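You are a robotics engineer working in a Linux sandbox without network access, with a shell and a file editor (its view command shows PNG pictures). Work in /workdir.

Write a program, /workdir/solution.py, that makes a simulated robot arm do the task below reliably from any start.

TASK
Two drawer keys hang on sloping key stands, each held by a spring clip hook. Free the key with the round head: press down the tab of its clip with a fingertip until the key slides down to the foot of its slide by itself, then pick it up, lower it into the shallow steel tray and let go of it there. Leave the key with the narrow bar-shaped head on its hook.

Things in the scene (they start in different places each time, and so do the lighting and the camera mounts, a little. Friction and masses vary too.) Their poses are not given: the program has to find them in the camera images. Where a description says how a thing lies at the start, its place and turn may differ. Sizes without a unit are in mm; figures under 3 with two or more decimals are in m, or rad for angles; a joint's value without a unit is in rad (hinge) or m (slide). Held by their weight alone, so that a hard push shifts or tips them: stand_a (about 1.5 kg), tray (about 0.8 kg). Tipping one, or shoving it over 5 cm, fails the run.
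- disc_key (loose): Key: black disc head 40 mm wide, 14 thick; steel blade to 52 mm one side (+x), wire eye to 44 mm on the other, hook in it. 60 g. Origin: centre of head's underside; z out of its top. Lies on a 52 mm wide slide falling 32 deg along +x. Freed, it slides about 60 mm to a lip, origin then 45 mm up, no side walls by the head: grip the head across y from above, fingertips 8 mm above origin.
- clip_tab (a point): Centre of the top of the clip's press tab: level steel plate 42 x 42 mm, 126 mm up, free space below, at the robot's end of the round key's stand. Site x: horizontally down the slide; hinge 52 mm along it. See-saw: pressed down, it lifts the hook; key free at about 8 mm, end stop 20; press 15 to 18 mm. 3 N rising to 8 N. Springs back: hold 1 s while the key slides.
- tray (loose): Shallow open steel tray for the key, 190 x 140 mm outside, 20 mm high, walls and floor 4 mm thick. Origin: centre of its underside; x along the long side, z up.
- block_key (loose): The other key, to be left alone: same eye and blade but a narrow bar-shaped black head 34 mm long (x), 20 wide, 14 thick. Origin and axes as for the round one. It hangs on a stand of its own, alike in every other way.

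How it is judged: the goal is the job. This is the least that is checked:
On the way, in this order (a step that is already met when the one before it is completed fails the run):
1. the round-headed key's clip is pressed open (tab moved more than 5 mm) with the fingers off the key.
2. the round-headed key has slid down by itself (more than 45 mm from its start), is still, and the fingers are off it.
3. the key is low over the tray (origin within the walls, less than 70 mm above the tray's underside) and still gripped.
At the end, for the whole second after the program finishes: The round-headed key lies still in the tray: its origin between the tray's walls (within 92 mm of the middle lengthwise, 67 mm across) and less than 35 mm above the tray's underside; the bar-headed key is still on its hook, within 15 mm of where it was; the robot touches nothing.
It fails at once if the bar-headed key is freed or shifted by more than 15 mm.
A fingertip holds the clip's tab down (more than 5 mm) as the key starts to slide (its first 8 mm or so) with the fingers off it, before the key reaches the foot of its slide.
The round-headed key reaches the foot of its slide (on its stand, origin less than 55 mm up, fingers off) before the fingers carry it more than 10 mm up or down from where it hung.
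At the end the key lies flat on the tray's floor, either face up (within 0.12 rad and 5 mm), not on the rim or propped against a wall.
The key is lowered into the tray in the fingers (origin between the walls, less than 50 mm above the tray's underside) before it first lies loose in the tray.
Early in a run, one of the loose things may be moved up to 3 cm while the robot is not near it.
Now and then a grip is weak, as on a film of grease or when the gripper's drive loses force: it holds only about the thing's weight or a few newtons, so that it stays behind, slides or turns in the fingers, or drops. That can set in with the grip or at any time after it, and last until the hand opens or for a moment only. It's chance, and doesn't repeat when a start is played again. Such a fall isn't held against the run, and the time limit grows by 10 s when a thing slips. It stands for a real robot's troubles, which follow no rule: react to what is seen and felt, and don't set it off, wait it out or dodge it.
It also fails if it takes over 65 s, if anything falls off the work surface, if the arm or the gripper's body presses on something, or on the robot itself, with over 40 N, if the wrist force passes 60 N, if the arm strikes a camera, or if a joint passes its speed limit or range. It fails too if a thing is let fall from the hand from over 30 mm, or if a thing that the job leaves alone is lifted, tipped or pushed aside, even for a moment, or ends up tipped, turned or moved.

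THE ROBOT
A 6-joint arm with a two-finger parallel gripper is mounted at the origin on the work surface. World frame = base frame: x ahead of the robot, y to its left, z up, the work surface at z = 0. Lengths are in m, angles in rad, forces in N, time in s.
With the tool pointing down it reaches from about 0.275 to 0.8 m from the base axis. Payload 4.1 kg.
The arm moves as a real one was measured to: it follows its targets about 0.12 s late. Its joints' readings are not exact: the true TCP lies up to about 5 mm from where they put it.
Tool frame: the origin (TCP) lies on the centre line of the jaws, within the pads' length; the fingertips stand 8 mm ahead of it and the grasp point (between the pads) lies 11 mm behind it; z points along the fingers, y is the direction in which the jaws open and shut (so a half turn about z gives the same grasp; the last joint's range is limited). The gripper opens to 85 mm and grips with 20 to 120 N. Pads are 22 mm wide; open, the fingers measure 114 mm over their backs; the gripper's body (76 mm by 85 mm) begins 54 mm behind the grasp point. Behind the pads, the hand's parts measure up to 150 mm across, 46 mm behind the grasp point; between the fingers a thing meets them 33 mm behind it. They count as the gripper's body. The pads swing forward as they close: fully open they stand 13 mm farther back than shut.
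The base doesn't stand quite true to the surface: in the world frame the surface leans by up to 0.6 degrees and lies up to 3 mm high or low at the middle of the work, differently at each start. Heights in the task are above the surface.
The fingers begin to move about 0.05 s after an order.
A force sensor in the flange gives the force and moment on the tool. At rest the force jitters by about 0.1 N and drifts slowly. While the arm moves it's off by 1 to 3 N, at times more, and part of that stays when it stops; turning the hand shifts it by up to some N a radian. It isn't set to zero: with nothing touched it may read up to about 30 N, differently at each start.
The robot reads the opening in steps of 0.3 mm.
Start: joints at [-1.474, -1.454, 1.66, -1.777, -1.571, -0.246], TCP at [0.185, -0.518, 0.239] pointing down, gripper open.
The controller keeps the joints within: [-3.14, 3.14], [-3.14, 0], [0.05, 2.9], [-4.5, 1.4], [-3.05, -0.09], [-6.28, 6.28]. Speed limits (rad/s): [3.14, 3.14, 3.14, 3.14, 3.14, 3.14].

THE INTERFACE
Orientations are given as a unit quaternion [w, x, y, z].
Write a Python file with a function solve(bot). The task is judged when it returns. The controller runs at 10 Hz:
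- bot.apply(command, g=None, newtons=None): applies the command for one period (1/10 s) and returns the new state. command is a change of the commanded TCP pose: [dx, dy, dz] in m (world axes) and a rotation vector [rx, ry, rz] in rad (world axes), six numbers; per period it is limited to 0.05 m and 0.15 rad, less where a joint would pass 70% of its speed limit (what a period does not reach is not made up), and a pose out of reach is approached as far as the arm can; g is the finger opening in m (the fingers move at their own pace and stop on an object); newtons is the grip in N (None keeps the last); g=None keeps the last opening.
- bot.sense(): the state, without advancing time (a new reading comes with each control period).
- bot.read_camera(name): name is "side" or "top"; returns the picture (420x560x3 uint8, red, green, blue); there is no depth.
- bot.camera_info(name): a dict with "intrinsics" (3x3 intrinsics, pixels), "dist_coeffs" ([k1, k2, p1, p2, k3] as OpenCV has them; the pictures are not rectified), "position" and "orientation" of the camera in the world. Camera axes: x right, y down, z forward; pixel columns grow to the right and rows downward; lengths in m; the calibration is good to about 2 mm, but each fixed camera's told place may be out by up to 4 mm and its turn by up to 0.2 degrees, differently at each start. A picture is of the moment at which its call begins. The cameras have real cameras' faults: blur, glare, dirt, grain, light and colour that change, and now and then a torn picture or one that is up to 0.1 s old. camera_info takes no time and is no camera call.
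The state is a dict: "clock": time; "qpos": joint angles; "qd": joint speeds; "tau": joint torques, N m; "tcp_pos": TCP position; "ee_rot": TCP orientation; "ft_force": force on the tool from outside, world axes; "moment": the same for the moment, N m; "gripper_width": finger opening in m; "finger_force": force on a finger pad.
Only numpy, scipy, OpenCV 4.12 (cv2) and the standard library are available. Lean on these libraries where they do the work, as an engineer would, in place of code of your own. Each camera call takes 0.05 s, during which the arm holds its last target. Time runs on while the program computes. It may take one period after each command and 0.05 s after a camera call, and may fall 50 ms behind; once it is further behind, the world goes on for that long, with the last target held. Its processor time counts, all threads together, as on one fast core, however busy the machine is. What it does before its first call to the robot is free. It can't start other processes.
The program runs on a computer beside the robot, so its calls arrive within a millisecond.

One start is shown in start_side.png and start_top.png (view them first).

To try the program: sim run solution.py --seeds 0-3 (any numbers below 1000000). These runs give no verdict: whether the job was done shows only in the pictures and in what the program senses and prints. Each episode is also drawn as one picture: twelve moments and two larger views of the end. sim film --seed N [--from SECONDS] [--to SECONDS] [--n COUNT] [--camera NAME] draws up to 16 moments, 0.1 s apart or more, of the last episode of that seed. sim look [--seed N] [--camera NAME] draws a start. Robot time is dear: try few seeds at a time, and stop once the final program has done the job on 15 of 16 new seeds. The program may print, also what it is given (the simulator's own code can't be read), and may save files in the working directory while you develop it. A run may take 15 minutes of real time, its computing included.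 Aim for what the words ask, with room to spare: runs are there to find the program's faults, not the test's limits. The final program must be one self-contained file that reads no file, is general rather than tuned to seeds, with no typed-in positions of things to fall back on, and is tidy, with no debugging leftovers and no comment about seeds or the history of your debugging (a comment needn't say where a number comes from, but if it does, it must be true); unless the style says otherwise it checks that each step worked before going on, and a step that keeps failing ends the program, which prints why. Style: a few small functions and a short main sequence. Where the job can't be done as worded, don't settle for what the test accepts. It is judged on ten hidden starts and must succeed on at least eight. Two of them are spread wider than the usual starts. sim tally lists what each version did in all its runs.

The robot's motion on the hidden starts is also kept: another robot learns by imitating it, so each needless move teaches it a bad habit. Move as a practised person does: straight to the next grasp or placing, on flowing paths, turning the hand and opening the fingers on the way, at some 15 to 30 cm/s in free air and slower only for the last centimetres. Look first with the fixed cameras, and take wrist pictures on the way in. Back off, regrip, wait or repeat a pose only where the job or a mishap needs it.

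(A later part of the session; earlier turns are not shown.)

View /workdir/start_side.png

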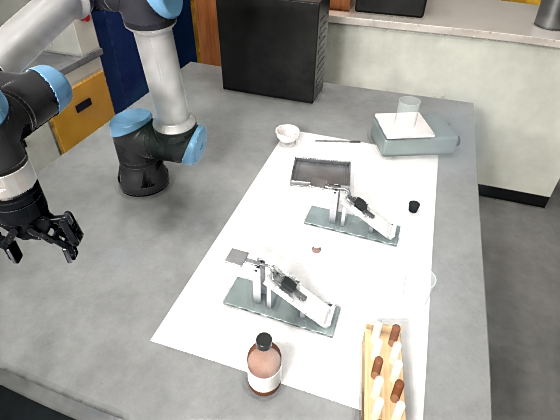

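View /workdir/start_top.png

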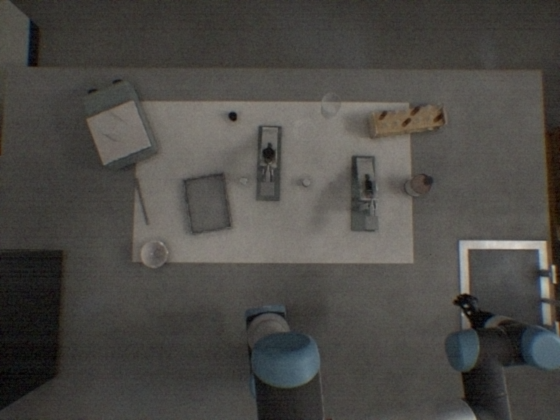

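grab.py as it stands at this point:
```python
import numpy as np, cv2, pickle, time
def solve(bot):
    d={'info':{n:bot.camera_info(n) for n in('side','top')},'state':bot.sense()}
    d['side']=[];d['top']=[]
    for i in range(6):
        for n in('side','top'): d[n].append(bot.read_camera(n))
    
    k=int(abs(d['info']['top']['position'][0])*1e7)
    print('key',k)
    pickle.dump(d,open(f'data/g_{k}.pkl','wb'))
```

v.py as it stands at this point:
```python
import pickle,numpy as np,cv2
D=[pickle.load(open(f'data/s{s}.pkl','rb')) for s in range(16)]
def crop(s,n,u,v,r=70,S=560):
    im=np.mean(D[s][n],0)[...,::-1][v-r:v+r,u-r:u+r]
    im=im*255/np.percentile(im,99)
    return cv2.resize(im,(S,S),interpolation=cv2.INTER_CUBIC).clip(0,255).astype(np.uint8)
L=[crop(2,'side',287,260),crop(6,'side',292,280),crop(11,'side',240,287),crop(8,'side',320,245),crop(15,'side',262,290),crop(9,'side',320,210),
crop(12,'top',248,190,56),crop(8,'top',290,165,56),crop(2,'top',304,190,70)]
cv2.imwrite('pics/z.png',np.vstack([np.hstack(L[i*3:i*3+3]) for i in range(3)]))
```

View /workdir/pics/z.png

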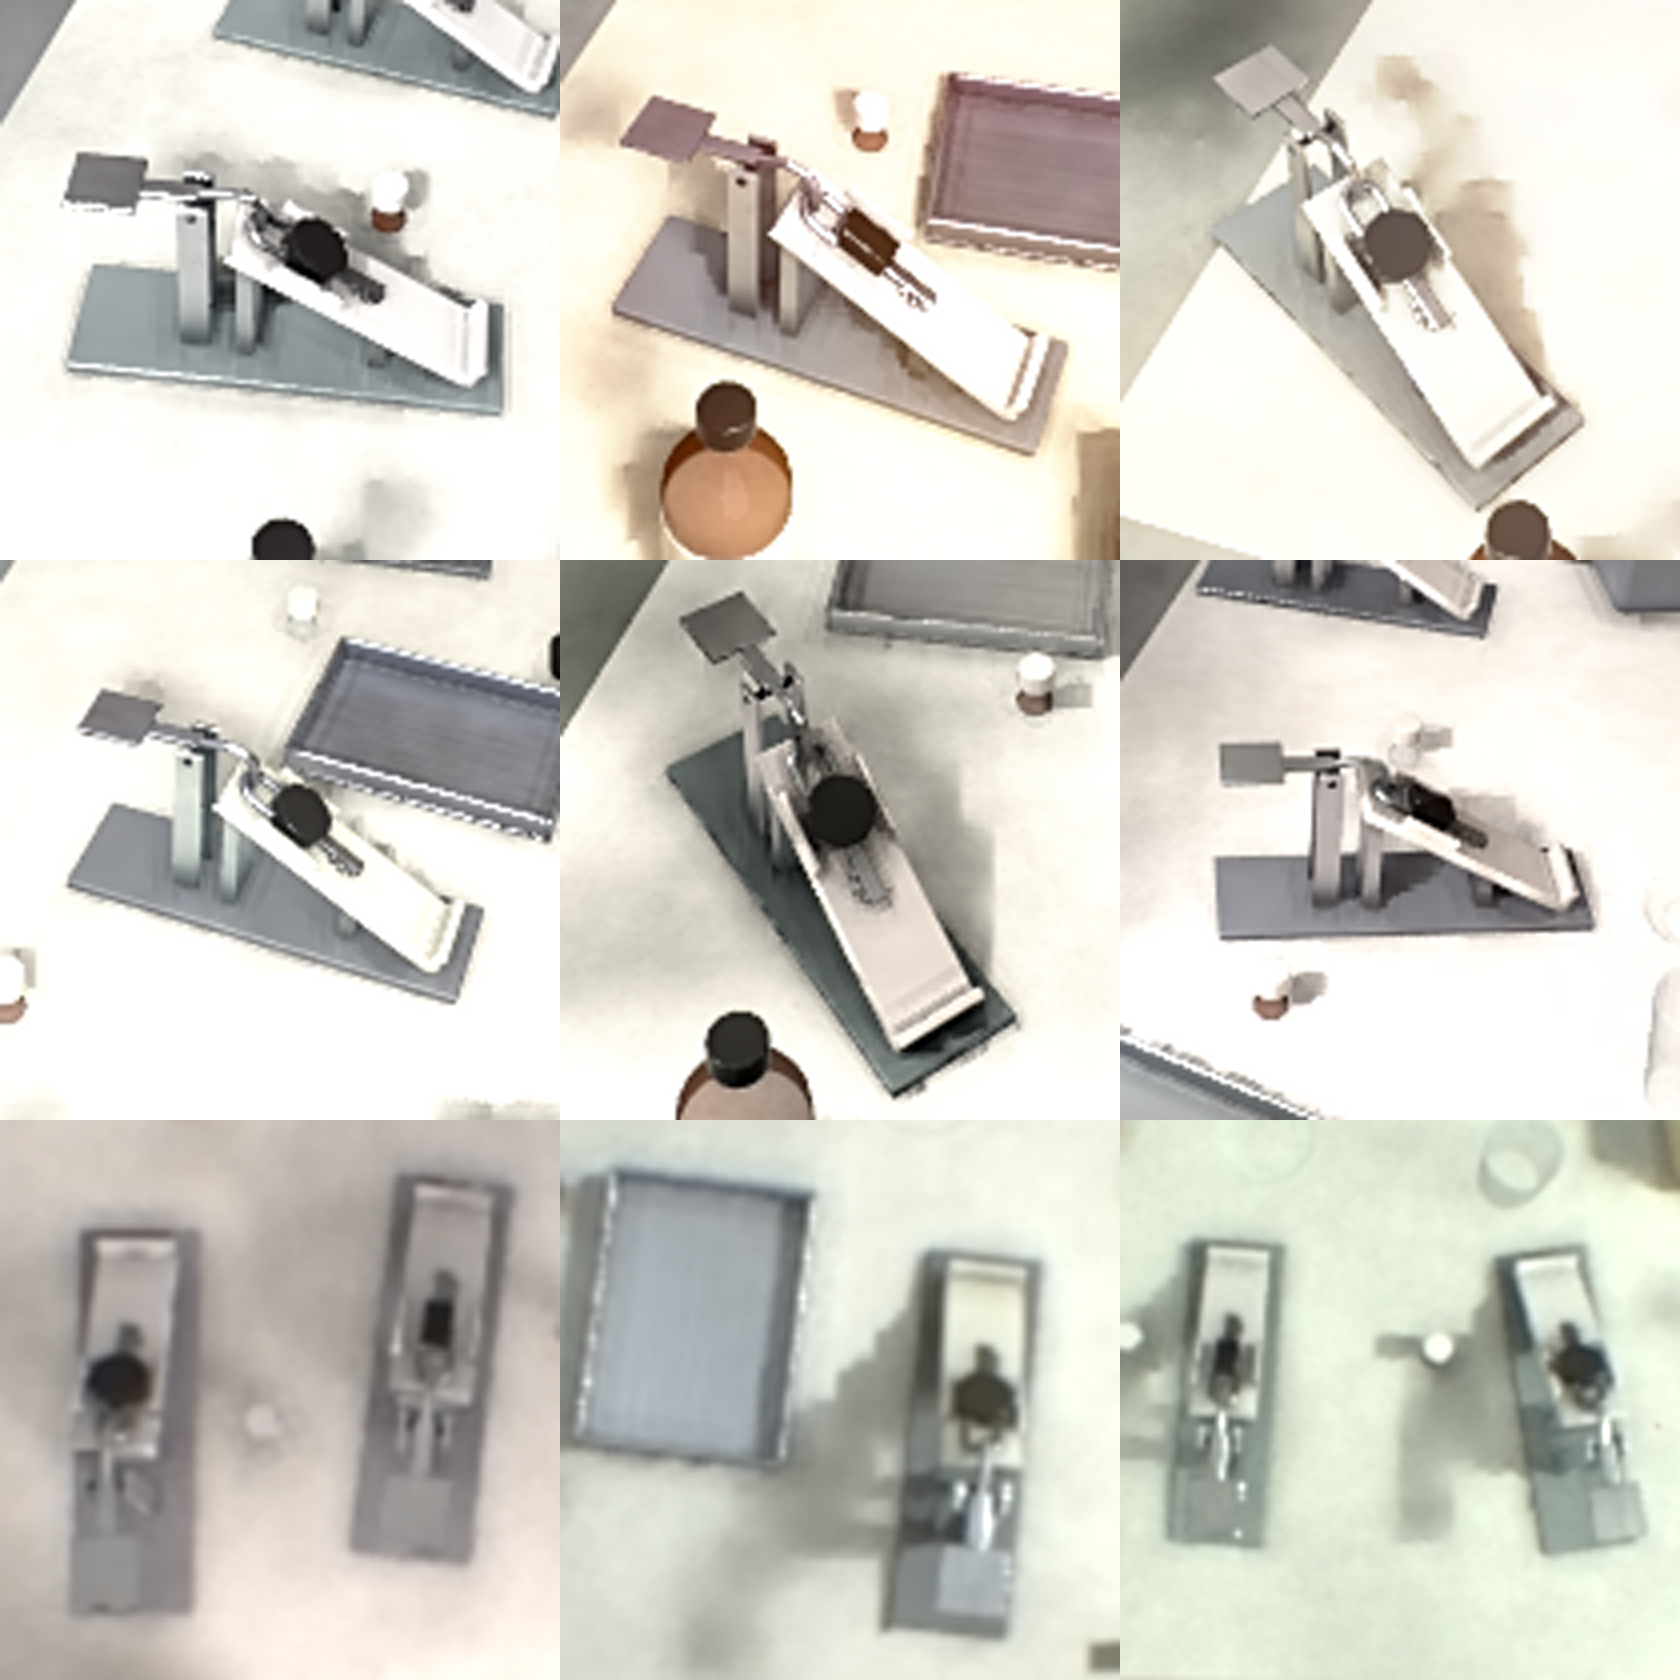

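```bash
cd /workdir; cat > m.py <<'E'
import pickle,numpy as np,cv2
from scipy.spatial.transform import Rotation as R
np.set_printoptions(precision=1,suppress=True)
def bp(s,c,off,pts,z,n='side',r=70):
    i=pickle.load(open(f'data/s{s}.pkl','rb'))['info'][n]
    p=(np.array(pts,float)-off+.5)/(280/r)-.5+np.array(c)-r
    q=cv2.undistortPoints(p[:,None],i['intrinsics'],i['dist_coeffs'])[:,0]
    d=R.from_quat(i['orientation'],scalar_first=True).apply(np.c_[q,np.ones(len(q))])
    return (i['position']+d*((z-i['position'][2])/d[:,2])[:,None])[:,:2]*1000
for s,c,off,tab,base,head,lip,sl in [(2,(287,260),(0,0),[(78,152),(148,157),(137,208),(62,203)],[(68,364),(502,408),(505,296),(93,266)],[(320,247)],[(478,372),(482,300)],[(226,258)]),
 (15,(262,290),(560,560),[(680,620),(741,592),(777,631),(714,662)],[(667,770),(893,1090),(1017,1018)],[(842,808)],[(895,1038),(980,990)],[(757,752),(833,718)]),
 (11,(240,287),(1120,0),[(1213,77),(1272,44),(1310,82),(1250,118)],[(1213,228),(1478,503),(1584,418)],[(1398,243)],[(1475,455),(1552,398)],[(1303,203),(1382,158)]),
 (8,(320,245),(0,560),[(103,689),(163,702),(141,744),(79,729)],[(68,880),(456,997),(485,907),(115,804)],[(305,812)],[(437,960),(459,901)],[(215,802)])]:
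    t=bp(s,c,off,tab,.126);b=bp(s,c,off,base,.008);o=t.mean(0);x=b[1]-b[0];x/=np.linalg.norm(x);M=np.array([x,[-x[1],x[0]]])
    print(s,o,np.degrees(np.arctan2(x[1],x[0])))
    for nm,p in(('tab',t),('base',b),('head',bp(s,c,off,head,.089)),('lip',bp(s,c,off,lip,.026)),('sl',bp(s,c,off,sl,.104))):print(nm,((p-o)@M.T).round(1).tolist())
    if s==2: print('tophead',(bp(2,(304,190),(1120,1120),[(1583,1365)],.089,'top')+[0,0]-o)@M.T)
    if s==8: print('tophead',(bp(8,(290,165),(560,1120),[(985,1397)],.089,'top',56)-o)@M.T,(bp(8,(290,165),(560,1120),[(885,1628),(1006,1636),(1044,1255),(922,1248)],.008,'top',56)-o)@M.T)
E
python3 m.py
```

```text
2 [ 464.6 -257. ] 9.910077643858878
tab [[-20.5, 19.8], [20.4, 20.7], [21.2, -19.6], [-21.1, -20.8]]
base [[-21.0, -38.7], [235.4, -38.7], [237.3, 45.5], [-21.4, 37.7]]
head [[123.6, -2.4]]
lip [[219.9, -29.2], [221.7, 24.8]]
sl [[72.8, -30.6]]
tophead [[120.8  -0. ]]
15 [ 440.2 -242.2] -39.86211348810782
tab [[-19.7, -20.6], [-20.7, 19.9], [19.4, 21.1], [21.0, -20.4]]
base [[-21.2, -38.4], [231.8, -38.4], [234.6, 38.5]]
head [[122.4, 0.4]]
lip [[217.8, -28.0], [219.8, 24.3]]
sl [[74.4, -24.2], [76.6, 23.1]]
11 [ 350.2 -270.7] -29.372514719867223
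tab [[-21.4, -19.1], [-21.0, 21.8], [21.1, 19.5], [21.3, -22.2]]
base [[-20.9, -37.2], [235.1, -37.2], [236.4, 38.8]]
head [[125.1, 0.7]]
lip [[221.8, -27.4], [224.2, 26.0]]
sl [[76.8, -27.4], [80.4, 25.0]]
8 [ 511.  -133.8] -4.803593355169477
tab [[-20.9, 19.6], [19.6, 21.8], [21.3, -20.1], [-19.9, -21.3]]
base [[-23.4, -39.8], [234.1, -39.8], [234.9, 38.1], [-21.8, 36.7]]
head [[123.3, -2.9]]
lip [[218.9, -31.8], [220.4, 19.9]]
sl [[73.7, -29.7]]
tophead [[120.    3.2]] [[-26.7  45.3]
 [-23.2 -36.1]
 [239.  -36.4]
 [234.1  47.1]]
```

```bash
cd /workdir; cat > vis.py <<'E'
"""Free the round-headed key from its clip, pick it up and lay it in the tray."""
import cv2
import numpy as np
from scipy.interpolate import BSpline
from scipy.ndimage import map_coordinates
from scipy.optimize import least_squares
from scipy.spatial.transform import Rotation, Slerp

cv2.setNumThreads(1)

# ---------------------------------------------------------------- shapes
# A pose is (x, y, yaw). A model is a list of convex parts, each darker than what is around it.
# A stand's frame lies on the surface under the middle of its tab, with x down the slide.

UP = np.array([0.0, 0.0, 1.0])
SLOPE = np.radians(32)
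SLIDE = Rotation.from_euler("y", SLOPE)
TAB_HEIGHT = 0.126
KEY_HUNG = np.array([0.1146, 0.0, 0.077])
KEY_FOOT = KEY_HUNG + SLIDE.apply([0.060, 0.0, 0.0])


def box(length, width, bottom, top, x=0.0):
    return np.array([(x + a * length, b * width, z)
                     for a in (-0.5, 0.5) for b in (-0.5, 0.5) for z in (bottom, top)])


DISC = np.array([(0.02 * np.cos(a), 0.02 * np.sin(a), z)
                 for a in np.arange(20) * np.pi / 10 for z in (0.0, 0.014)])
ROUND_HEAD = SLIDE.apply(DISC) + KEY_HUNG
FREED_HEAD = SLIDE.apply(DISC) + KEY_FOOT
BAR_HEAD = SLIDE.apply(box(0.034, 0.020, 0.0, 0.014)) + KEY_HUNG
BASE = box(0.256, 0.077, 0.0, 0.008, x=0.107)
TAB = box(0.042, 0.042, TAB_HEIGHT - 0.002, TAB_HEIGHT)
TRAY = box(0.190, 0.140, 0.0, 0.020)


def place(pose, points):
    """World coordinates of points given in the frame of a thing."""
    return Rotation.from_rotvec(pose[2] * UP).apply(points) + [pose[0], pose[1], 0.0]


class Failed(Exception):
    """A step of the job could not be done."""


# ---------------------------------------------------------------- seeing

CELL = 0.005
GRID = np.stack(np.meshgrid(np.arange(0.15, 0.95, CELL), np.arange(-0.6, 0.6, CELL)), axis=-1)


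class View:
    """What one camera sees now, as log brightness."""

    def __init__(self, bot, name, frames=1):
        info = bot.camera_info(name)
        self.matrix, self.distortion = np.array(info["intrinsics"]), info["dist_coeffs"]
        self.position = np.array(info["position"])
        self.axes = Rotation.from_quat(np.roll(info["orientation"], -1)).as_matrix()
        greys = [cv2.cvtColor(bot.read_camera(name), cv2.COLOR_RGB2GRAY) for _ in range(frames)]
        self.image = np.log(cv2.GaussianBlur(np.float32(np.median(greys, axis=0)), (0, 0), 0.7) + 30)

    def project(self, points):
        local = (points - self.position) @ self.axes
        xy = local[..., :2] / local[..., 2:]
        r2 = np.minimum(xy[..., :1] ** 2 + xy[..., 1:] ** 2, 1.0)
        k1, k2, _, _, k3 = self.distortion
        return xy * (1 + r2 * (k1 + r2 * (k2 + r2 * k3))) * self.matrix.diagonal()[:2] + self.matrix[:2, 2]

    def sample(self, pixels):
        return cv2.remap(self.image, np.float32(pixels), None, cv2.INTER_LINEAR, borderMode=cv2.BORDER_REPLICATE)

    def plan(self, height):
        """The picture laid onto GRID at the given height."""
        return self.sample(self.project(np.insert(GRID, 2, height, axis=-1)))


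def edge_flux(plan):
    """A map whose sum over a region counts the dark-to-light edges round that region."""
    gy, gx = np.gradient(cv2.GaussianBlur(plan, (0, 0), 0.8))
    size = np.hypot(gx, gy) + 0.03
    return np.gradient(gx / size, axis=1) + np.gradient(gy / size, axis=0)


def outline_map(flux, part, yaw):
    """How well the part's outline fits with its frame's origin at each cell of GRID."""
    corners = place((0, 0, yaw), part)[:, :2] / CELL
    low = np.floor(np.minimum(corners.min(axis=0), 0)).astype(int)
    high = np.ceil(np.maximum(corners.max(axis=0), 0)).astype(int)
    hull = cv2.convexHull(np.int32((corners - low + 0.5) * 8))
    mask = cv2.fillConvexPoly(np.zeros((high - low + 1)[::-1] * 8, np.float32), hull, 1.0)
    mask = cv2.resize(mask, None, fx=1 / 8, fy=1 / 8, interpolation=cv2.INTER_AREA)
    return cv2.filter2D(flux, -1, mask * 8 / cv2.arcLength(hull, True), anchor=(-low).tolist(),
                        borderType=cv2.BORDER_CONSTANT)


def search(views, model, count):
    """Rough poses of the model's best separate matches on the work surface."""
    yaws = np.radians(np.arange(-90, 90, 5))
    fluxes = [sum(edge_flux(view.plan(part[:, 2].mean())) for view in views) for part in model]
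    scores = np.array([sum(np.ptp(part[:, 0]) ** 0.5 * outline_map(flux, part, yaw)
                           for flux, part in zip(fluxes, model)) for yaw in yaws])
    return [np.array([*GRID[cell], yaws[layer]]) for layer, cell in peaks(scores, count, 0.07)]


def peaks(scores, count, spacing):
    """(layer, cell) of the highest separate peaks in a stack of maps over GRID."""
    best = scores.max(axis=0)
    for _ in range(count):
        cell = np.unravel_index(best.argmax(), best.shape)
        yield scores[:, cell[0], cell[1]].argmax(), cell
        best[np.linalg.norm(GRID - GRID[cell], axis=-1) < spacing] = -np.inf


def silhouette(view, model, pose):
    """Points on the outline of each part as the view sees it, and their outward normals in the picture."""
    points, normals = [], []
    for part in model:
        pixels = view.project(place(pose, part))
        hull = cv2.convexHull(np.float32(pixels), returnPoints=False).ravel()
        hull = np.append(hull, hull[0])
        sides = np.diff(pixels[hull], axis=0)
        lengths = np.linalg.norm(sides, axis=1)
        arc = np.append(0, lengths.cumsum())
        steps = np.arange(0.5, arc[-1], 1.5)
        points.append(np.transpose([np.interp(steps, arc, axis) for axis in part[hull].T]))
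        normals.append((sides[:, ::-1] * [1, -1] / lengths[:, None])[np.searchsorted(arc, steps) - 1])
    return np.vstack(points), np.vstack(normals)


def find_edges(view, pixels, normals, reach):
    """The strongest dark-to-light edge near each pixel along its normal, and its strength from 0 to 1."""
    offsets = np.arange(-reach - 0.5, reach + 0.6, 0.25)
    profiles = view.sample(pixels[:, None] + offsets[:, None] * normals[:, None])
    rise = np.maximum(profiles[:, 4:] - profiles[:, :-4], 0)
    strength = rise.max(axis=1)
    return pixels + offsets[2 + rise.argmax(axis=1), None] * normals, strength / (strength + 0.04)


def match(view, model, pose):
    """How plainly the view shows the model's outline at this pose, from 0 to 1."""
    points, normals = silhouette(view, model, pose)
    return find_edges(view, view.project(place(pose, points)), normals, 0.5)[1].mean()


def fit(view, model, pose):
    """Refine a pose until the model's outline lies on the edges in one view."""
    for reach in (4, 2.5, 1.5):
        points, normals = silhouette(view, model, pose)
        edges, weights = find_edges(view, view.project(place(pose, points)), normals, reach)
        start = pose

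        def misses(p):
            across = ((view.project(place(p, points)) - edges) * normals).sum(axis=1)
            return np.append(across * weights, (p - start) * [50, 50, 5])

        pose = least_squares(misses, start, loss="cauchy", f_scale=0.5, x_scale=[1, 1, 10], max_nfev=6).x
    return pose
E
cat > t1.py <<'E'
import pickle,time,sys
from vis import *
np.set_printoptions(precision=2,suppress=True,linewidth=200)
class B:
    def __init__(s,k): s.d=pickle.load(open(f'data/s{k}.pkl','rb'));s.i=0
    def camera_info(s,n): return s.d['info'][n]
    def read_camera(s,n): s.i+=1;return s.d[n][s.i%len(s.d[n])]
if __name__=='__main__':
  T=[]
  for k in range(16):
    b=B(k);t=time.process_time();V=[View(b,n,3) for n in('top','side')]
    S=search(V,[BASE,TAB,ROUND_HEAD],3);Y=search(V,[TRAY],2);print(k,'t',round(time.process_time()-t,2))
    for j,(m,p) in enumerate([([BASE,TAB],p) for p in S]+[([TRAY],p) for p in Y]):
        t=time.process_time();F=[fit(v,m,p) for v in V];t=time.process_time()-t
        u=[1e3,1e3,57.3]
        print('  ',len(m),F[0]*u,(F[1]-F[0])*u,np.array([match(v,m,f) for v,f in zip(V,F)]),np.array([[match(v,[h],f) for v,f in zip(V,F)] for h in(ROUND_HEAD,BAR_HEAD,FREED_HEAD)]).ravel() if j<2 else '',round(t,3))
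        if j<2 and k<9:
          for v,f,n in zip(V,F,('top','side')):
            c=v.project(place(f,[.107,0,.05])).astype(int)-70
            im=b.d[n][0][c[1]:c[1]+140,c[0]:c[0]+140,::-1];im=cv2.resize(cv2.normalize(im,None,0,255,cv2.NORM_MINMAX),None,fx=3,fy=3,interpolation=cv2.INTER_CUBIC)
            for q in (v.project(place(f,silhouette(v,m+[ROUND_HEAD],f)[0]))-c+.5)*3: im[int(q[1])%420,int(q[0])%420]=(0,0,255)
            T.append(im)
  cv2.imwrite('pics/z.png',np.vstack([np.hstack(T[i*4:i*4+4]) for i in (0,2,4,8)]))
E
python3 t1.py
```

View /workdir/pics/z.png

```text
0 t 0.44
   2 [380.59  31.15   8.19] [-4.79 -0.76  1.  ] [0.48 0.72] [0.39 0.82 0.4  0.9  0.1  0.4 ] 0.03
   2 [552.96 288.37 -23.61] [ 0.9   4.41 -0.85] [0.44 0.71] [0.71 0.91 0.53 0.93 0.15 0.23] 0.03
   2 [ 779.09 -248.12  -81.37] [-2.57  6.23 -1.68] [0.4  0.36]  0.032
   1 [ 501.59 -144.15  -11.22] [-3.14 -4.63 -0.22] [0.67 0.88]  0.023
   1 [634.01 287.29 -23.95] [ 7.73 -0.16 -0.63] [0.39 0.45]  0.024
1 t 0.46
   2 [459.02  13.7  -10.68] [  8.25 -11.3   -0.57] [0.57 0.71] [0.65 0.81 0.46 0.85 0.05 0.13] 0.016
   2 [469.59 252.11   7.15] [ 6.19 -9.82 -0.9 ] [0.52 0.77] [0.58 0.66 0.71 0.85 0.1  0.21] 0.018
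   2 [ 786.68 -337.36  -84.91] [ 1.08 22.86 -1.46] [0.42 0.39]  0.021
   1 [ 644.93 -173.8     0.19] [3.09 4.32 0.69] [0.57 0.53]  0.017
   1 [751.89 490.26  19.3 ] [-1.89  1.13  3.17] [0.26 0.45]  0.017
2 t 0.48
   2 [461.49  57.94  -3.43] [ 0.62 -4.06  0.65] [0.58 0.7 ] [0.74 0.84 0.75 0.91 0.16 0.31] 0.024
   2 [ 462.18 -251.88    8.53] [ 2.03 -5.45  1.24] [0.56 0.68] [0.74 0.86 0.65 0.81 0.11 0.22] 0.023
   2 [ 815.89 -360.28  -79.28] [-2.46 -6.16 -1.36] [0.4  0.45]  0.027
   1 [550.46 349.44  -7.44] [-1.48  3.88 -0.08] [0.63 0.86]  0.019
   1 [ 597.23 -200.29    9.66] [ 0.2  -2.42  0.09] [0.43 0.51]  0.02
3 t 0.43
   2 [529.83   9.53  12.98] [ 1.6  -7.22  1.49] [0.57 0.77] [0.79 0.84 0.66 0.91 0.11 0.51] 0.028
   2 [460.87 237.46  -1.11] [ 4.65 -7.67  0.83] [0.55 0.68] [0.72 0.84 0.74 0.92 0.18 0.44] 0.023
   2 [ 782.54 -240.97  -79.51] [13.52  4.74 -3.73] [0.34 0.32]  0.028
   1 [ 611.79 -209.11    0.04] [ 2.41 14.83  0.63] [0.73 0.67]  0.021
   1 [657.32  69.42  14.  ] [ 0.85 -1.97 -0.38] [0.4  0.59]  0.024
4 t 0.5
   2 [ 526.47 -154.49  -16.59] [ 3.29  1.49 -0.74] [0.51 0.66] [0.78 0.85 0.68 0.73 0.07 0.23] 0.03
   2 [452.81  56.54 -18.98] [ 2.7  -2.75 -0.21] [0.53 0.65] [0.66 0.86 0.66 0.92 0.14 0.27] 0.027
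   2 [ 798.1  -363.03  -76.15] [ 8.43 -0.86 -3.99] [0.35 0.47]  0.029
   1 [624.06 242.76  -0.05] [ 0.04 -1.2   0.05] [0.68 0.81]  0.025
   1 [ 605.24 -145.66  -17.56] [ 8.7  -1.59  0.2 ] [0.41 0.43]  0.021
5 t 0.52
   2 [361.41 321.16   0.7 ] [-3.1   4.82  0.35] [0.45 0.74] [0.78 0.84 0.7  0.9  0.14 0.15] 0.027
   2 [ 478.29 -246.48   -4.1 ] [ 2.34 -4.85  0.65] [0.61 0.61] [0.59 0.7  0.67 0.84 0.13 0.11] 0.025
   2 [375.17 396.95 -34.97] [ 6.59 10.51 -4.32] [0.26 0.35]  0.028
   1 [621.73 -67.56  -5.78] [ 2.2  -4.52  0.19] [0.66 0.79]  0.027
   1 [248.98 184.66 -90.19] [-2.32  3.01  0.66] [0.34 0.49]  0.023
6 t 0.48
   2 [569.12 225.59 -16.36] [ 3.39  6.6  -1.05] [0.41 0.73] [0.85 0.85 0.78 0.91 0.1  0.12] 0.021
   2 [ 454.1  -258.13   -3.94] [9.1  2.1  0.55] [0.55 0.67] [0.67 0.61 0.65 0.86 0.1  0.12] 0.015
   2 [ 773.56 -299.66  -86.84] [14.81 -6.74 -0.84] [0.41 0.39]  0.017
   1 [676.53 -95.11   8.26] [ 2.67 -1.33 -0.37] [0.64 0.78]  0.015
   1 [627.28 240.81 -17.07] [3.49 5.97 0.07] [0.43 0.45]  0.014
7 t 0.35
   2 [440.77 -37.02  14.8 ] [0.62 0.15 1.1 ] [0.61 0.68] [0.64 0.74 0.74 0.89 0.12 0.17] 0.019
   2 [389.73 174.62   9.07] [-0.54  3.57  0.55] [0.58 0.65] [0.79 0.82 0.71 0.9  0.16 0.18] 0.02
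   2 [544.42 101.93 -81.45] [-2.49 18.26  0.45] [0.27 0.24]  0.021
   1 [ 541.38 -345.17   -4.83] [ 0.95 -4.72 -0.1 ] [0.74 0.74]  0.019
   1 [466.04 150.14   4.33] [ 4.65 -8.21  4.17] [0.35 0.43]  0.017
8 t 0.51
   2 [ 507.93 -130.97   -4.2 ] [ 1.76 -3.96 -0.8 ] [0.54 0.68] [0.73 0.86 0.64 0.8  0.1  0.27] 0.036
   2 [464.32 279.6    4.17] [ 1.29 -7.44 -0.26] [0.53 0.76] [0.74 0.83 0.74 0.91 0.15 0.34] 0.033
   2 [ 533.79 -379.35  -80.45] [-12.85  -8.44   7.03] [0.31 0.16]  0.041
   1 [692.85  50.69  -5.85] [ 3.78 14.16  0.1 ] [0.58 0.61]  0.028
   1 [598.18 -84.87 -99.89] [-1.93 -1.25  4.85] [0.41 0.42]  0.037
9 t 0.58
   2 [505.56 -50.76  21.4 ] [-6.63 -0.95 -0.35] [0.61 0.75] [0.61 0.77 0.67 0.84 0.11 0.4 ] 0.035
   2 [360.99 353.59   3.12] [-10.24  -1.16  -0.35] [0.6  0.69] [0.83 0.85 0.75 0.86 0.15 0.36] 0.031
   2 [ 531.77 -101.45   52.29] [ 5.2  -2.45  0.12] [0.38 0.33]  0.04
   1 [ 523.77 -283.83  -10.36] [-0.44  8.6   0.48] [0.71 0.58]  0.023
   1 [636.56  43.09   3.31] [14.29 -3.57 -0.09] [0.39 0.31]  0.035
10 t 0.54
   2 [479.67  17.88  -6.44] [0.05 6.05 0.19] [0.61 0.7 ] [0.7  0.8  0.76 0.91 0.15 0.42] 0.016
   2 [428.25 216.58 -16.52] [-4.68 14.15 -0.69] [0.53 0.64] [0.85 0.88 0.74 0.9  0.15 0.37] 0.017
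   2 [589.63 -93.04  88.34] [-10.99  -8.84  -4.68] [0.36 0.4 ]  0.017
   1 [ 499.72 -318.81   -4.28] [-0.24 -2.37  0.31] [0.73 0.74]  0.016
   1 [757.9  489.9   23.25] [-5.76 23.4   0.75] [0.33 0.46]  0.014
11 t 0.47
   2 [468.18 313.89 -21.38] [ 5.16 -0.17 -0.33] [0.5 0.7] [0.72 0.88 0.71 0.92 0.17 0.28] 0.029
   2 [ 370.46 -241.68  -43.19] [ 1.1  -0.68  0.31] [0.42 0.31] [0.56 0.59 0.63 0.58 0.08 0.08] 0.037
   2 [ 814.82 -360.23  -81.77] [  8.37 -12.55  -1.79] [0.34 0.43]  0.033
   1 [479.89 121.68   0.54] [ 5.51 -9.01  0.02] [0.58 0.77]  0.026
   1 [ 459.78 -326.37  -59.54] [  9.88 -16.16   3.24] [0.34 0.33]  0.03
12 t 0.54
   2 [435.42 190.56  -0.19] [-4.37 -1.63  1.16] [0.56 0.67] [0.81 0.84 0.69 0.91 0.14 0.31] 0.034
   2 [473.78   3.93  -6.41] [-4.26  0.08  0.41] [0.55 0.68] [0.59 0.75 0.73 0.89 0.08 0.3 ] 0.029
   2 [ 856.37 -382.69  -73.29] [ 2.79 -3.78 -7.08] [0.31 0.28]  0.035
   1 [ 477.5  -197.35    0.65] [-8.3  -3.35  0.41] [0.68 0.79]  0.03
   1 [250.92 191.39 -89.85] [-7.7  -5.97 -0.09] [0.38 0.49]  0.029
13 t 0.54
   2 [494.85 343.31 -17.74] [-4.78  6.07 -1.8 ] [0.47 0.68] [0.81 0.89 0.71 0.92 0.18 0.26] 0.031
   2 [466.86  76.45 -30.25] [-4.75 -5.94  0.81] [0.54 0.68] [0.64 0.86 0.64 0.9  0.13 0.23] 0.028
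   2 [569.29 137.7  -90.1 ] [-18.27  -6.62   6.79] [0.29 0.4 ]  0.032
   1 [ 647.85 -231.48    7.03] [-5.48 -5.55  0.1 ] [0.69 0.8 ]  0.034
   1 [541.48  61.46 -28.02] [ 6.49 -3.86 -1.  ] [0.38 0.52]  0.023
14 t 0.54
   2 [573.09 336.28  -7.49] [  1.81 -10.6    0.57] [0.57 0.69] [0.74 0.75 0.75 0.89 0.17 0.23] 0.046
   2 [395.9   30.35  28.35] [ 3.73 -6.01 -0.05] [0.53 0.7 ] [0.69 0.72 0.46 0.83 0.14 0.18] 0.046
   2 [ 818.57 -332.6   -82.3 ] [ 2.41 -9.07 -2.48] [0.33 0.3 ]  0.027
   1 [ 507.52 -326.2   -10.04] [  3.68 -15.16   0.78] [0.72 0.59]  0.017
   1 [727.84 353.06 -19.56] [ 0.44 -2.19  0.54] [0.44 0.49]  0.032
15 t 0.53
   2 [ 435.39 -234.59  -39.24] [ 3.09 -5.64 -0.74] [0.59 0.72] [0.79 0.82 0.65 0.56 0.04 0.11] 0.033
   2 [485.8  320.72  -2.56] [ 0.87 -2.4  -0.45] [0.54 0.7 ] [0.68 0.81 0.72 0.92 0.13 0.41] 0.031
   2 [507.15 399.34 -39.82] [-5.58 10.99 -3.38] [0.24 0.42]  0.03
   1 [538.68 -17.34   8.12] [ -2.91 -11.07   0.01] [0.64 0.8 ]  0.023
   1 [ 511.79 -256.47  -40.46] [ 11.08 -13.37   0.34] [0.44 0.45]  0.024
```

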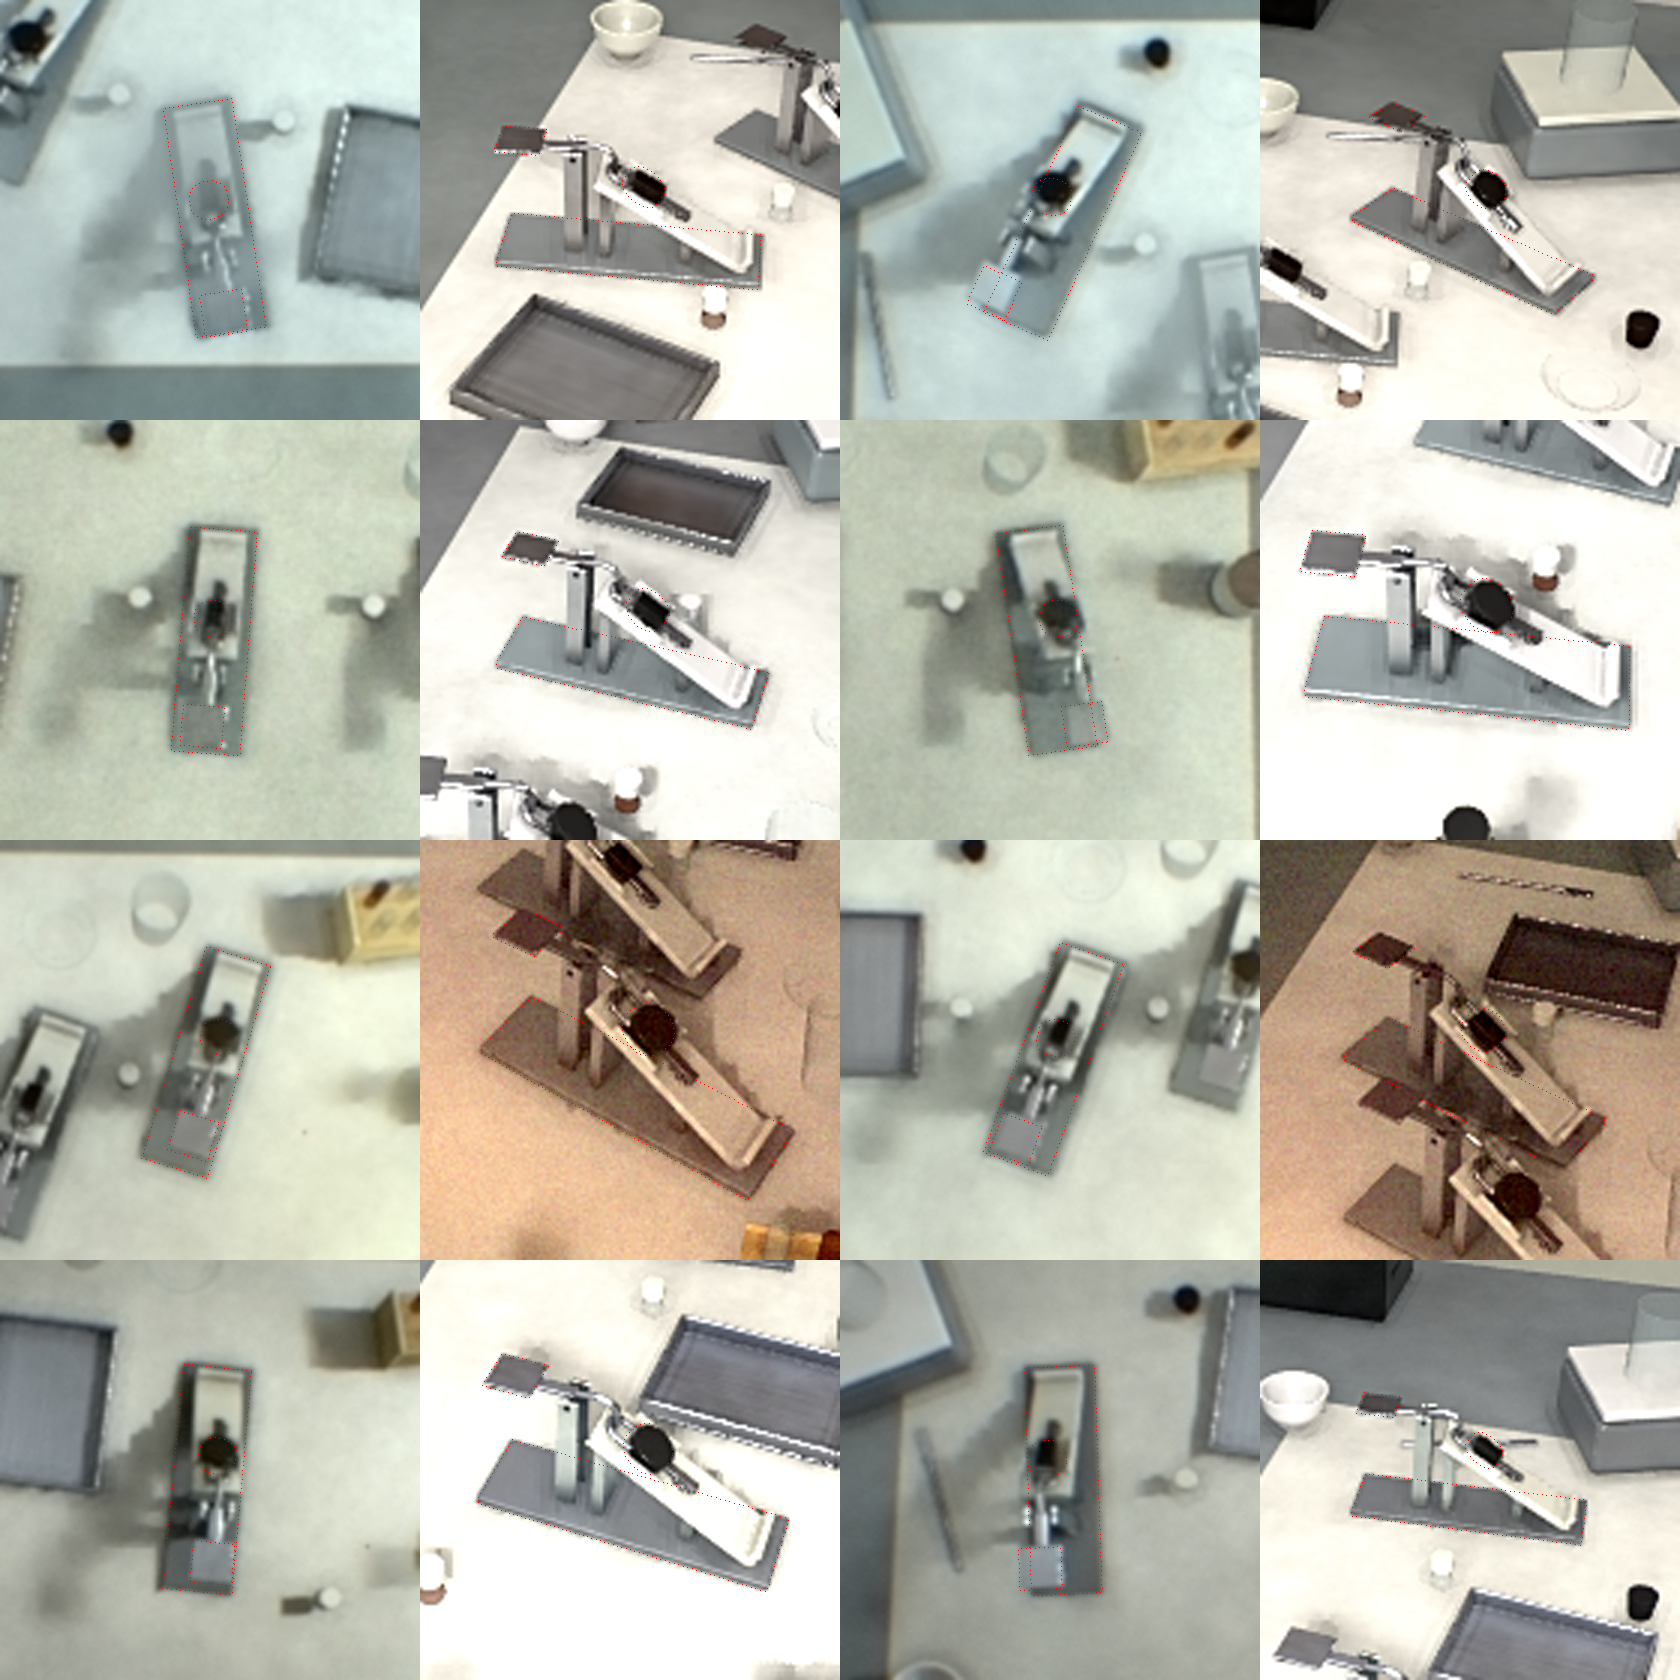

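```bash
cd /workdir; sim run grab.py --seeds 16-39 | grep -E "^seed|key" | paste - - | awk '{print $2,$NF}' | tr -d : > map.txt; while read s k; do mv data/g_$k.pkl data/s$s.pkl; done < map.txt
python3 - <<'E'
s=open('vis.py').read()
s=s.replace("under the middle of its tab","under the hanging key's origin").replace("TAB_HEIGHT = 0.126","TAB_TOP = np.array([-0.1146, 0.0, 0.126])").replace("[0.1146, 0.0, 0.077]","[0.0, 0.0, 0.077]")
s=s.replace("x=0.107","x=-0.0076").replace("TAB_HEIGHT - 0.002, TAB_HEIGHT)","TAB_TOP[2] - 0.002, TAB_TOP[2], x=TAB_TOP[0])")
a=s.index("def find_edges")
s=s[:a]+'''def match(view, model, pose, shifts=np.zeros((1, 3))):
    """How plainly the view shows the model's outline, from 0 to 1, for each small shift of the pose."""
    points, normals = silhouette(view, model, pose)
    centre = points.mean(axis=0)
    pixels = view.project(points) + (view.project(centre + shifts) - view.project(centre))[:, None]
    rise = np.maximum(view.sample(pixels + 0.6 * normals) - view.sample(pixels - 0.6 * normals), 0)
    return (rise / (rise + 0.06)).mean(axis=1)


def fit(view, model, pose, reach, turn):
    """The pose within reach and turn of the given one that best matches one view, and its match."""
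    for step, turn_step in ((0.003, 0.04), (0.001, 0.01)):
        span = step * np.arange(-round(reach / step), round(reach / step) + 1)
        shifts = np.stack(np.meshgrid(span, span, 0.0), axis=-1).reshape(-1, 3)
        turns = turn_step * np.arange(-round(turn / turn_step), round(turn / turn_step) + 1)
        scores = np.array([match(view, model, pose + [0, 0, t], shifts) for t in turns])
        i, j = np.unravel_index(scores.argmax(), scores.shape)
        pose, reach, turn = pose + shifts[j] + [0, 0, turns[i]], step, min(turn, 0.03)
    return pose, scores.max()


def roundness(view, stand):
    """How black the flanks of a hanging key's head are: near 1 for the disc, less for the bar."""
    def brightness(y, z, xs=(-0.005, 0.0, 0.005)):
        return view.sample(view.project(place(stand, SLIDE.apply([(x, y, z) for x in xs]) + KEY_HUNG))[None]).mean()

    head, slide = brightness(0, 0.010), brightness(0, 0, xs=(0.07, 0.08, 0.09))
    flanks = np.mean([max(brightness(y, 0.002), brightness(y, 0.014)) for y in (-0.014, 0.014)])
    return np.clip((slide - flanks) / max(slide - head, 0.01), 0, 1)
'''
s=s.replace("pixels = view.project(place(pose, part))","part = place(pose, part)\n        pixels = view.project(part)").replace("np.arange(-90, 90, 5)","np.arange(-90, 90, 6)")
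open('vis.py','w').write(s)
E
cat > t2.py <<'E'
from t1 import *
for k in range(40):
    b=B(k);t=time.process_time();V=[View(b,n,2) for n in('top','side')]
    m=[BASE,TAB,ROUND_HEAD]
    S=search(V,m,3);Y=search(V,[TRAY],2);print(k,'t',round(time.process_time()-t,2))
    o=[]
    for j,(m,p) in enumerate([(m,p) for p in S]+[([TRAY],p) for p in Y]):
        t=time.process_time();F,sc=zip(*[fit(v,m,p,.015,.32 if j<3 else .08) for v in V]);t=time.process_time()-t
        u=[1e3,1e3,57.3]
        if j in(2,4): o.append(np.array(sc));continue
        print('  ',len(m),(F[0]*u).round(),((F[1]-F[0])*u).round(1),np.array(sc),np.array([roundness(v,f) for v,f in zip(V,F)]) if j<2 else '',round(t,2))
    print('   false',*o)
E
python3 t2.py
```

```text
0 t 0.45
   3 [496.  49.   9.] [-6.  0.  0.] [0.38 0.65] [0.73 0.16] 0.05
   3 [667. 238. -21.] [-8.   7.  -3.4] [0.42 0.68] [0.8  0.65] 0.07
   1 [ 500. -142.  -11.] [-2. -7.  0.] [0.59 0.85]  0.02
   false [0.34 0.3 ] [0.34 0.4 ]
1 t 0.29
   3 [575.  -8. -11.] [  6.  -11.   -0.6] [0.51 0.67] [0.94 0.87] 0.05
   3 [586. 268.   8.] [  4.  -13.   -1.7] [0.44 0.7 ] [0.27 0.27] 0.05
   1 [ 649. -174.   -1.] [  0.  -14.    1.1] [0.52 0.71]  0.01
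   false [0.3  0.28] [0.24 0.43]
2 t 0.32
   3 [579.  51.  -4.] [-3.  -3.   1.1] [0.51 0.65] [0.47 0.22] 0.06
   3 [ 578. -234.    9.] [ 0.  -3.   1.1] [0.47 0.62] [0.83 0.95] 0.06
   1 [550. 349.  -8.] [-1.  4.  0.] [0.53 0.81]  0.01
   false [0.34 0.36] [0.37 0.44]
3 t 0.36
   3 [642.  35.  13.] [ 1.  -3.   2.3] [0.52 0.71] [0.87 0.37] 0.06
   3 [578. 236.  -1.] [ 2.  -8.  -0.6] [0.49 0.62] [0.4  0.12] 0.05
   1 [ 612. -208.   -1.] [  3.  -10.    2.3] [0.67 0.72]  0.02
   false [0.3 0.3] [0.36 0.52]
4 t 0.38
   3 [ 640. -187.  -18.] [0.  0.  0.6] [0.46 0.61] [0.84 0.83] 0.06
   3 [555.  22. -19.] [ 9. -6.  0.] [0.46 0.6 ] [0.47 0.29] 0.06
   1 [624. 241.   0.] [0. 0. 0.] [0.61 0.76]  0.02
   false [0.3  0.32] [0.35 0.39]
5 t 0.37
   3 [478. 326.   0.] [-4.   3.   0.6] [0.45 0.7 ] [0.76 0.46] 0.06
   3 [ 593. -255.   -4.] [ 3.  -3.   0.6] [0.54 0.54] [0.43 0.25] 0.07
   1 [620. -67.  -5.] [ 4.  -5.  -0.6] [0.59 0.72]  0.02
   false [0.26 0.3 ] [0.3  0.44]
6 t 0.37
   3 [668. 198. -16.] [15.   0.  -1.7] [0.45 0.68] [0.44 0.55] 0.06
   3 [ 566. -266.   -4.] [11.   3.   1.1] [0.48 0.59] [0.35 0.16] 0.06
   1 [675. -93.   8.] [ 4.  -6.  -0.6] [0.58 0.72]  0.02
   false [0.38 0.37] [0.39 0.36]
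7 t 0.29
   3 [506. 195.   9.] [-3.   3.   0.6] [0.52 0.61] [0.81 0.41] 0.04
   3 [555.  -8.  14.] [-3.   3.   1.7] [0.5  0.59] [0.47 0.14] 0.05
   1 [ 541. -344.   -5.] [ 1.  -5.   0.6] [0.67 0.63]  0.02
   false [0.28 0.27] [0.31 0.38]
8 t 0.32
   3 [ 625. -139.   -5.] [-1.  -6.   0.6] [0.48 0.65] [0.91 0.77] 0.08
   3 [581. 289.   4.] [ 0. -8.  0.] [0.49 0.71] [0.44 0.14] 0.07
   1 [693.  53.  -6.] [  1.  -16.   -0.6] [0.53 0.7 ]  0.02
   false [0.29 0.17] [0.33 0.36]
9 t 0.42
   3 [615.  -9.  22.] [-9.  -1.  -0.6] [0.52 0.7 ] [0.38 0.05] 0.05
   3 [476. 362.   3.] [-9.  -2.  -2.3] [0.56 0.66] [0.83 0.43] 0.07
   1 [ 524. -283.  -11.] [ -3.  -11.    0.6] [0.65 0.6 ]  0.02
   false [0.34 0.36] [0.35 0.54]
10 t 0.45
   3 [592.   6.  -7.] [2.  6.  0.6] [0.52 0.64] [0.46 0.21] 0.08
   3 [538. 185. -15.] [-5.  11.  -1.7] [0.49 0.59] [0.9  0.61] 0.06
   1 [ 499. -318.   -5.] [ 0.  -5.   0.6] [0.65 0.65]  0.02
   false [0.3  0.31] [0.38 0.42]
11 t 0.38
   3 [576. 273. -21.] [ 4.  -2.  -0.6] [0.46 0.64] [0.6  0.36] 0.07
   3 [ 447. -327.  -30.] [ 4.  -1.   1.7] [0.44 0.49] [0.93 0.94] 0.08
   1 [480. 123.   1.] [ 5. -9.  0.] [0.52 0.55]  0.02
   false [0.29 0.34] [0.32 0.28]
12 t 0.3
   3 [554. 191.   0.] [-7.  2.  0.] [0.53 0.61] [0.87 0.4 ] 0.04
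   3 [578.  -7.  -7.] [7.  0.  1.1] [0.5  0.64] [0.27 0.28] 0.04
   1 [ 478. -196.    1.] [-8.  -4.   0.6] [0.6  0.71]  0.01
   false [0.24 0.27] [0.34 0.42]
13 t 0.27
   3 [605. 311. -18.] [-6.   1.  -1.7] [0.44 0.64] [0.86 0.52] 0.04
   3 [566.  19. -31.] [-4.  -5.   1.1] [0.45 0.64] [0.5  0.45] 0.04
   1 [ 647. -231.    7.] [-5. -8.  0.] [0.6  0.73]  0.01
   false [0.23 0.26] [0.33 0.46]
14 t 0.3
   3 [688. 323.  -8.] [  1.  -11.    0.6] [0.52 0.6 ] [0.41 0.21] 0.08
   3 [501.  88.  28.] [ 0.  -8.   0.6] [0.49 0.64] [0.93 0.34] 0.08
   1 [ 507. -325.  -10.] [  4. -15.   0.] [0.65 0.55]  0.02
   false [0.29 0.28] [0.35 0.39]
15 t 0.37
   3 [ 525. -308.  -39.] [ 3. -7.  0.] [0.55 0.67] [0.86 0.99] 0.08
   3 [601. 317.  -2.] [ 1.  -4.  -2.3] [0.49 0.64] [0.44 0.15] 0.07
   1 [ 511. -257.  -40.] [ 11.  -13.    0.6] [0.38 0.41]  0.02
   false [0.25 0.33] [0.54 0.73]
16 t 0.41
   3 [541. 204.  -1.] [ 1.   1.  -1.1] [0.54 0.71] [0.84 0.42] 0.06
   3 [620. -18.  15.] [0. 3. 0.] [0.5  0.68] [0.31 0.14] 0.07
   1 [ 560. -322.    4.] [-3.   0.   0.6] [0.62 0.71]  0.02
   false [0.31 0.29] [0.33 0.4 ]
17 t 0.4
   3 [584. 231.   3.] [ 2. -2.  0.] [0.44 0.67] [0.42 0.12] 0.07
   3 [ 534. -231.   -4.] [ 5.  -7.   1.1] [0.53 0.63] [0.91 0.97] 0.06
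   1 [589.  16.   4.] [  5.  -13.   -1.1] [0.61 0.83]  0.02
   false [0.3  0.27] [0.34 0.37]
18 t 0.28
   3 [582. 293.  -5.] [-2.   7.   1.1] [0.45 0.6 ] [0.4  0.33] 0.04
   3 [ 459. -314.  -27.] [-1.   4.   1.7] [0.56 0.4 ] [0.82 0.9 ] 0.07
   1 [510.  60.   5.] [-1.   6.   1.1] [0.62 0.7 ]  0.02
   false [0.31 0.23] [0.45 0.4 ]
19 t 0.39
   3 [603. 304.   5.] [-3.  -3.  -0.6] [0.51 0.7 ] [0.47 0.08] 0.07
   3 [658.  -4. -29.] [-3.  -5.   1.7] [0.54 0.68] [0.87 0.94] 0.08
   1 [ 648. -218.   -1.] [  2.  -14.   -0.6] [0.65 0.73]  0.02
   false [0.3  0.46] [0.42 0.46]
20 t 0.4
   3 [565. 210.  -1.] [ 7.  -6.   1.1] [0.51 0.71] [0.48 0.12] 0.08
   3 [ 508. -249.  -15.] [2.  0.  1.7] [0.49 0.66] [0.88 0.98] 0.07
   1 [ 641. -112.   -6.] [  2.  -11.    1.1] [0.57 0.69]  0.02
   false [0.3  0.28] [0.39 0.49]
21 t 0.42
   3 [ 574. -215.   10.] [-4. -5.  0.] [0.5 0.6] [0.55 0.19] 0.07
   3 [634. 206. -38.] [ -5.  -10.    0.6] [0.51 0.7 ] [0.89 0.88] 0.07
   1 [477.  58.   4.] [ -4.  -16.   -0.6] [0.62 0.81]  0.02
   false [0.25 0.37] [0.43 0.46]
22 t 0.39
   3 [ 535. -312.   10.] [-2.   1.   0.6] [0.48 0.58] [0.48 0.09] 0.08
   3 [462. 176. -41.] [-1.   4.   6.9] [0.3  0.45] [0.76 0.  ] 0.06
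   1 [601. -85. -11.] [ 2. -5. -0.] [0.62 0.8 ]  0.01
   false [0.31 0.27] [0.37 0.44]
23 t 0.28
   3 [626.   0.   0.] [-8.   3.   1.7] [0.52 0.64] [0.47 0.16] 0.04
   3 [ 586. -188.   -7.] [-6.   3.   0.6] [0.44 0.66] [1.   0.83] 0.05
   1 [622. 163.  -3.] [-7. -9.  0.] [0.54 0.69]  0.01
   false [0.36 0.33] [0.34 0.43]
24 t 0.34
   3 [585.  -9. -15.] [  4.  -14.    1.1] [0.53 0.67] [0.36 0.27] 0.07
   3 [ 482. -173.  -10.] [  6.  -16.    1.7] [0.54 0.59] [0.86 0.97] 0.07
   1 [629. 206.  -2.] [  4.  -19.   -1.7] [0.57 0.68]  0.01
   false [0.27 0.38] [0.3  0.36]
25 t 0.4
   3 [523.  -9.  -1.] [ 6.   4.  -1.1] [0.53 0.64] [0.25 0.27] 0.07
   3 [661. 122.  -9.] [ 7.   4.  -1.1] [0.49 0.67] [0.85 0.43] 0.07
   1 [ 496. -260.   10.] [ 1.   1.  -0.6] [0.65 0.77]  0.02
   false [0.23 0.24] [0.39 0.45]
26 t 0.39
   3 [598. 197.  -7.] [ 5.  -7.   0.6] [0.55 0.53] [0.42 0.12] 0.07
   3 [513.  34.   5.] [ 5.  -6.   1.7] [0.63 0.5 ] [0.9  0.57] 0.07
   1 [ 511. -349.   -4.] [ 10. -18.   0.] [0.7  0.48]  0.02
   false [0.38 0.21] [0.4  0.36]
27 t 0.4
   3 [597.  -7.   7.] [-8.   2.   1.1] [0.49 0.65] [0.48 0.18] 0.07
   3 [ 582. -313.   -7.] [-6.   2.   1.1] [0.45 0.59] [0.87 1.  ] 0.07
   1 [442. 385.  -7.] [-2.  3.  0.] [0.56 0.72]  0.02
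   false [0.28 0.35] [0.37 0.24]
28 t 0.4
   3 [602. 239.  12.] [ 2.  -5.   0.6] [0.47 0.65] [0.47 0.03] 0.07
   3 [657.  40. -24.] [10. -7.  0.] [0.45 0.63] [0.61 0.86] 0.07
   1 [ 506. -134.    8.] [  5. -12.   0.] [0.58 0.66]  0.02
   false [0.37 0.25] [0.39 0.44]
29 t 0.4
   3 [598. -31.   5.] [-1.  -2.   0.6] [0.54 0.61] [0.57 0.24] 0.07
   3 [ 511. -279.  -20.] [-2.   2.   1.1] [0.51 0.56] [0.91 0.99] 0.08
   1 [643. 160.   3.] [ 1. 21.  0.] [0.49 0.53]  0.02
   false [0.25 0.3 ] [0.32 0.28]
30 t 0.39
   3 [522. 289.   2.] [ 4. -4.  0.] [0.5  0.71] [0.87 0.38] 0.07
   3 [ 577. -293.  -10.] [ 3.  -1.   0.6] [0.53 0.57] [0.47 0.59] 0.08
   1 [493. 132.   3.] [ 6.  -5.   1.7] [0.5  0.71]  0.02
   false [0.25 0.44] [0.37 0.44]
31 t 0.4
   3 [646. 268.   5.] [-14.   -2.   -0.6] [0.48 0.35] [0.81 0.39] 0.07
   3 [548. -27.  -1.] [-6.  -6.  -0.6] [0.48 0.2 ] [0.53 0.2 ] 0.07
   1 [644. 322.  90.] [ 8.  21.  -3.4] [0.34 0.2 ]  0.02
   false [0.33 0.11] [0.2  0.25]
32 t 0.39
   3 [589. 247. -14.] [0.  2.  1.1] [0.47 0.67] [0.44 0.15] 0.06
   3 [ 636. -186.   19.] [2.  0.  0.6] [0.46 0.6 ] [0.89 0.64] 0.07
   1 [559. -12.   1.] [  2.  -11.   -0.6] [0.56 0.68]  0.02
   false [0.28 0.29] [0.21 0.35]
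33 t 0.41
   3 [612. 310. -15.] [ 2.  -7.  -2.9] [0.48 0.67] [0.76 0.59] 0.09
   3 [617.  24.   1.] [ 1. -7.  0.] [0.5  0.63] [0.38 0.16] 0.1
   1 [ 607. -190.  -10.] [  2.  -11.   -0.6] [0.7  0.77]  0.02
   false [0.2  0.18] [0.34 0.29]
34 t 0.38
   3 [ 581. -125.    8.] [4.  1.  0.6] [0.54 0.67] [0.87 0.61] 0.07
   3 [696. 300.   9.] [ 3.  -1.  -1.7] [0.44 0.66] [0.32 0.12] 0.07
   1 [561. 123.   5.] [ 9.  -5.  -1.7] [0.54 0.82]  0.02
   false [0.26 0.23] [0.35 0.32]
35 t 0.38
   3 [486. 223.  25.] [-1.  -5.   0.6] [0.51 0.7 ] [0.88 0.19] 0.06
   3 [ 549. -281.   -3.] [ 0.  -6.   1.1] [0.47 0.59] [0.52 0.46] 0.08
   1 [483.   7.  -8.] [ -1. -12.   0.] [0.6  0.79]  0.02
   false [0.3  0.26] [0.43 0.33]
36 t 0.27
   3 [ 539. -265.   -6.] [-1.   6.   0.6] [0.49 0.64] [0.49 0.35] 0.04
   3 [512. -86. -25.] [-2.   6.   1.1] [0.51 0.65] [0.91 0.88] 0.04
   1 [661. 197.  -2.] [ 0.  -4.   1.1] [0.55 0.77]  0.01
   false [0.36 0.37] [0.35 0.43]
37 t 0.27
   3 [ 473. -159.    4.] [-3.   1.   0.6] [0.54 0.62] [0.96 0.76] 0.05
   3 [562.  24.   8.] [-4.  -3.   0.6] [0.5  0.65] [0.46 0.12] 0.04
   1 [570. 303.   5.] [  2.  -16.    0.6] [0.58 0.82]  0.01
   false [0.34 0.33] [0.37 0.39]
38 t 0.27
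   3 [555. 225. -11.] [ 1.   5.  -1.7] [0.51 0.63] [0.34 0.33] 0.04
   3 [ 581. -167.   -1.] [-3.   5.   0.6] [0.57 0.6 ] [0.88 0.76] 0.05
   1 [688.  55.  -8.] [ 1.   3.  -1.1] [0.53 0.71]  0.01
   false [0.29 0.37] [0.37 0.44]
39 t 0.26
   3 [575.  76. -11.] [ 0.  -1.   1.7] [0.37 0.63] [0.92 0.63] 0.04
   3 [ 597. -266.   -1.] [ 2.  -1.   1.7] [0.34 0.58] [0.47 0.31] 0.05
   1 [486. 324.   4.] [  3.  -14.   -0.6] [0.64 0.69]  0.01
   false [0.27 0.19] [0.32 0.41]
```

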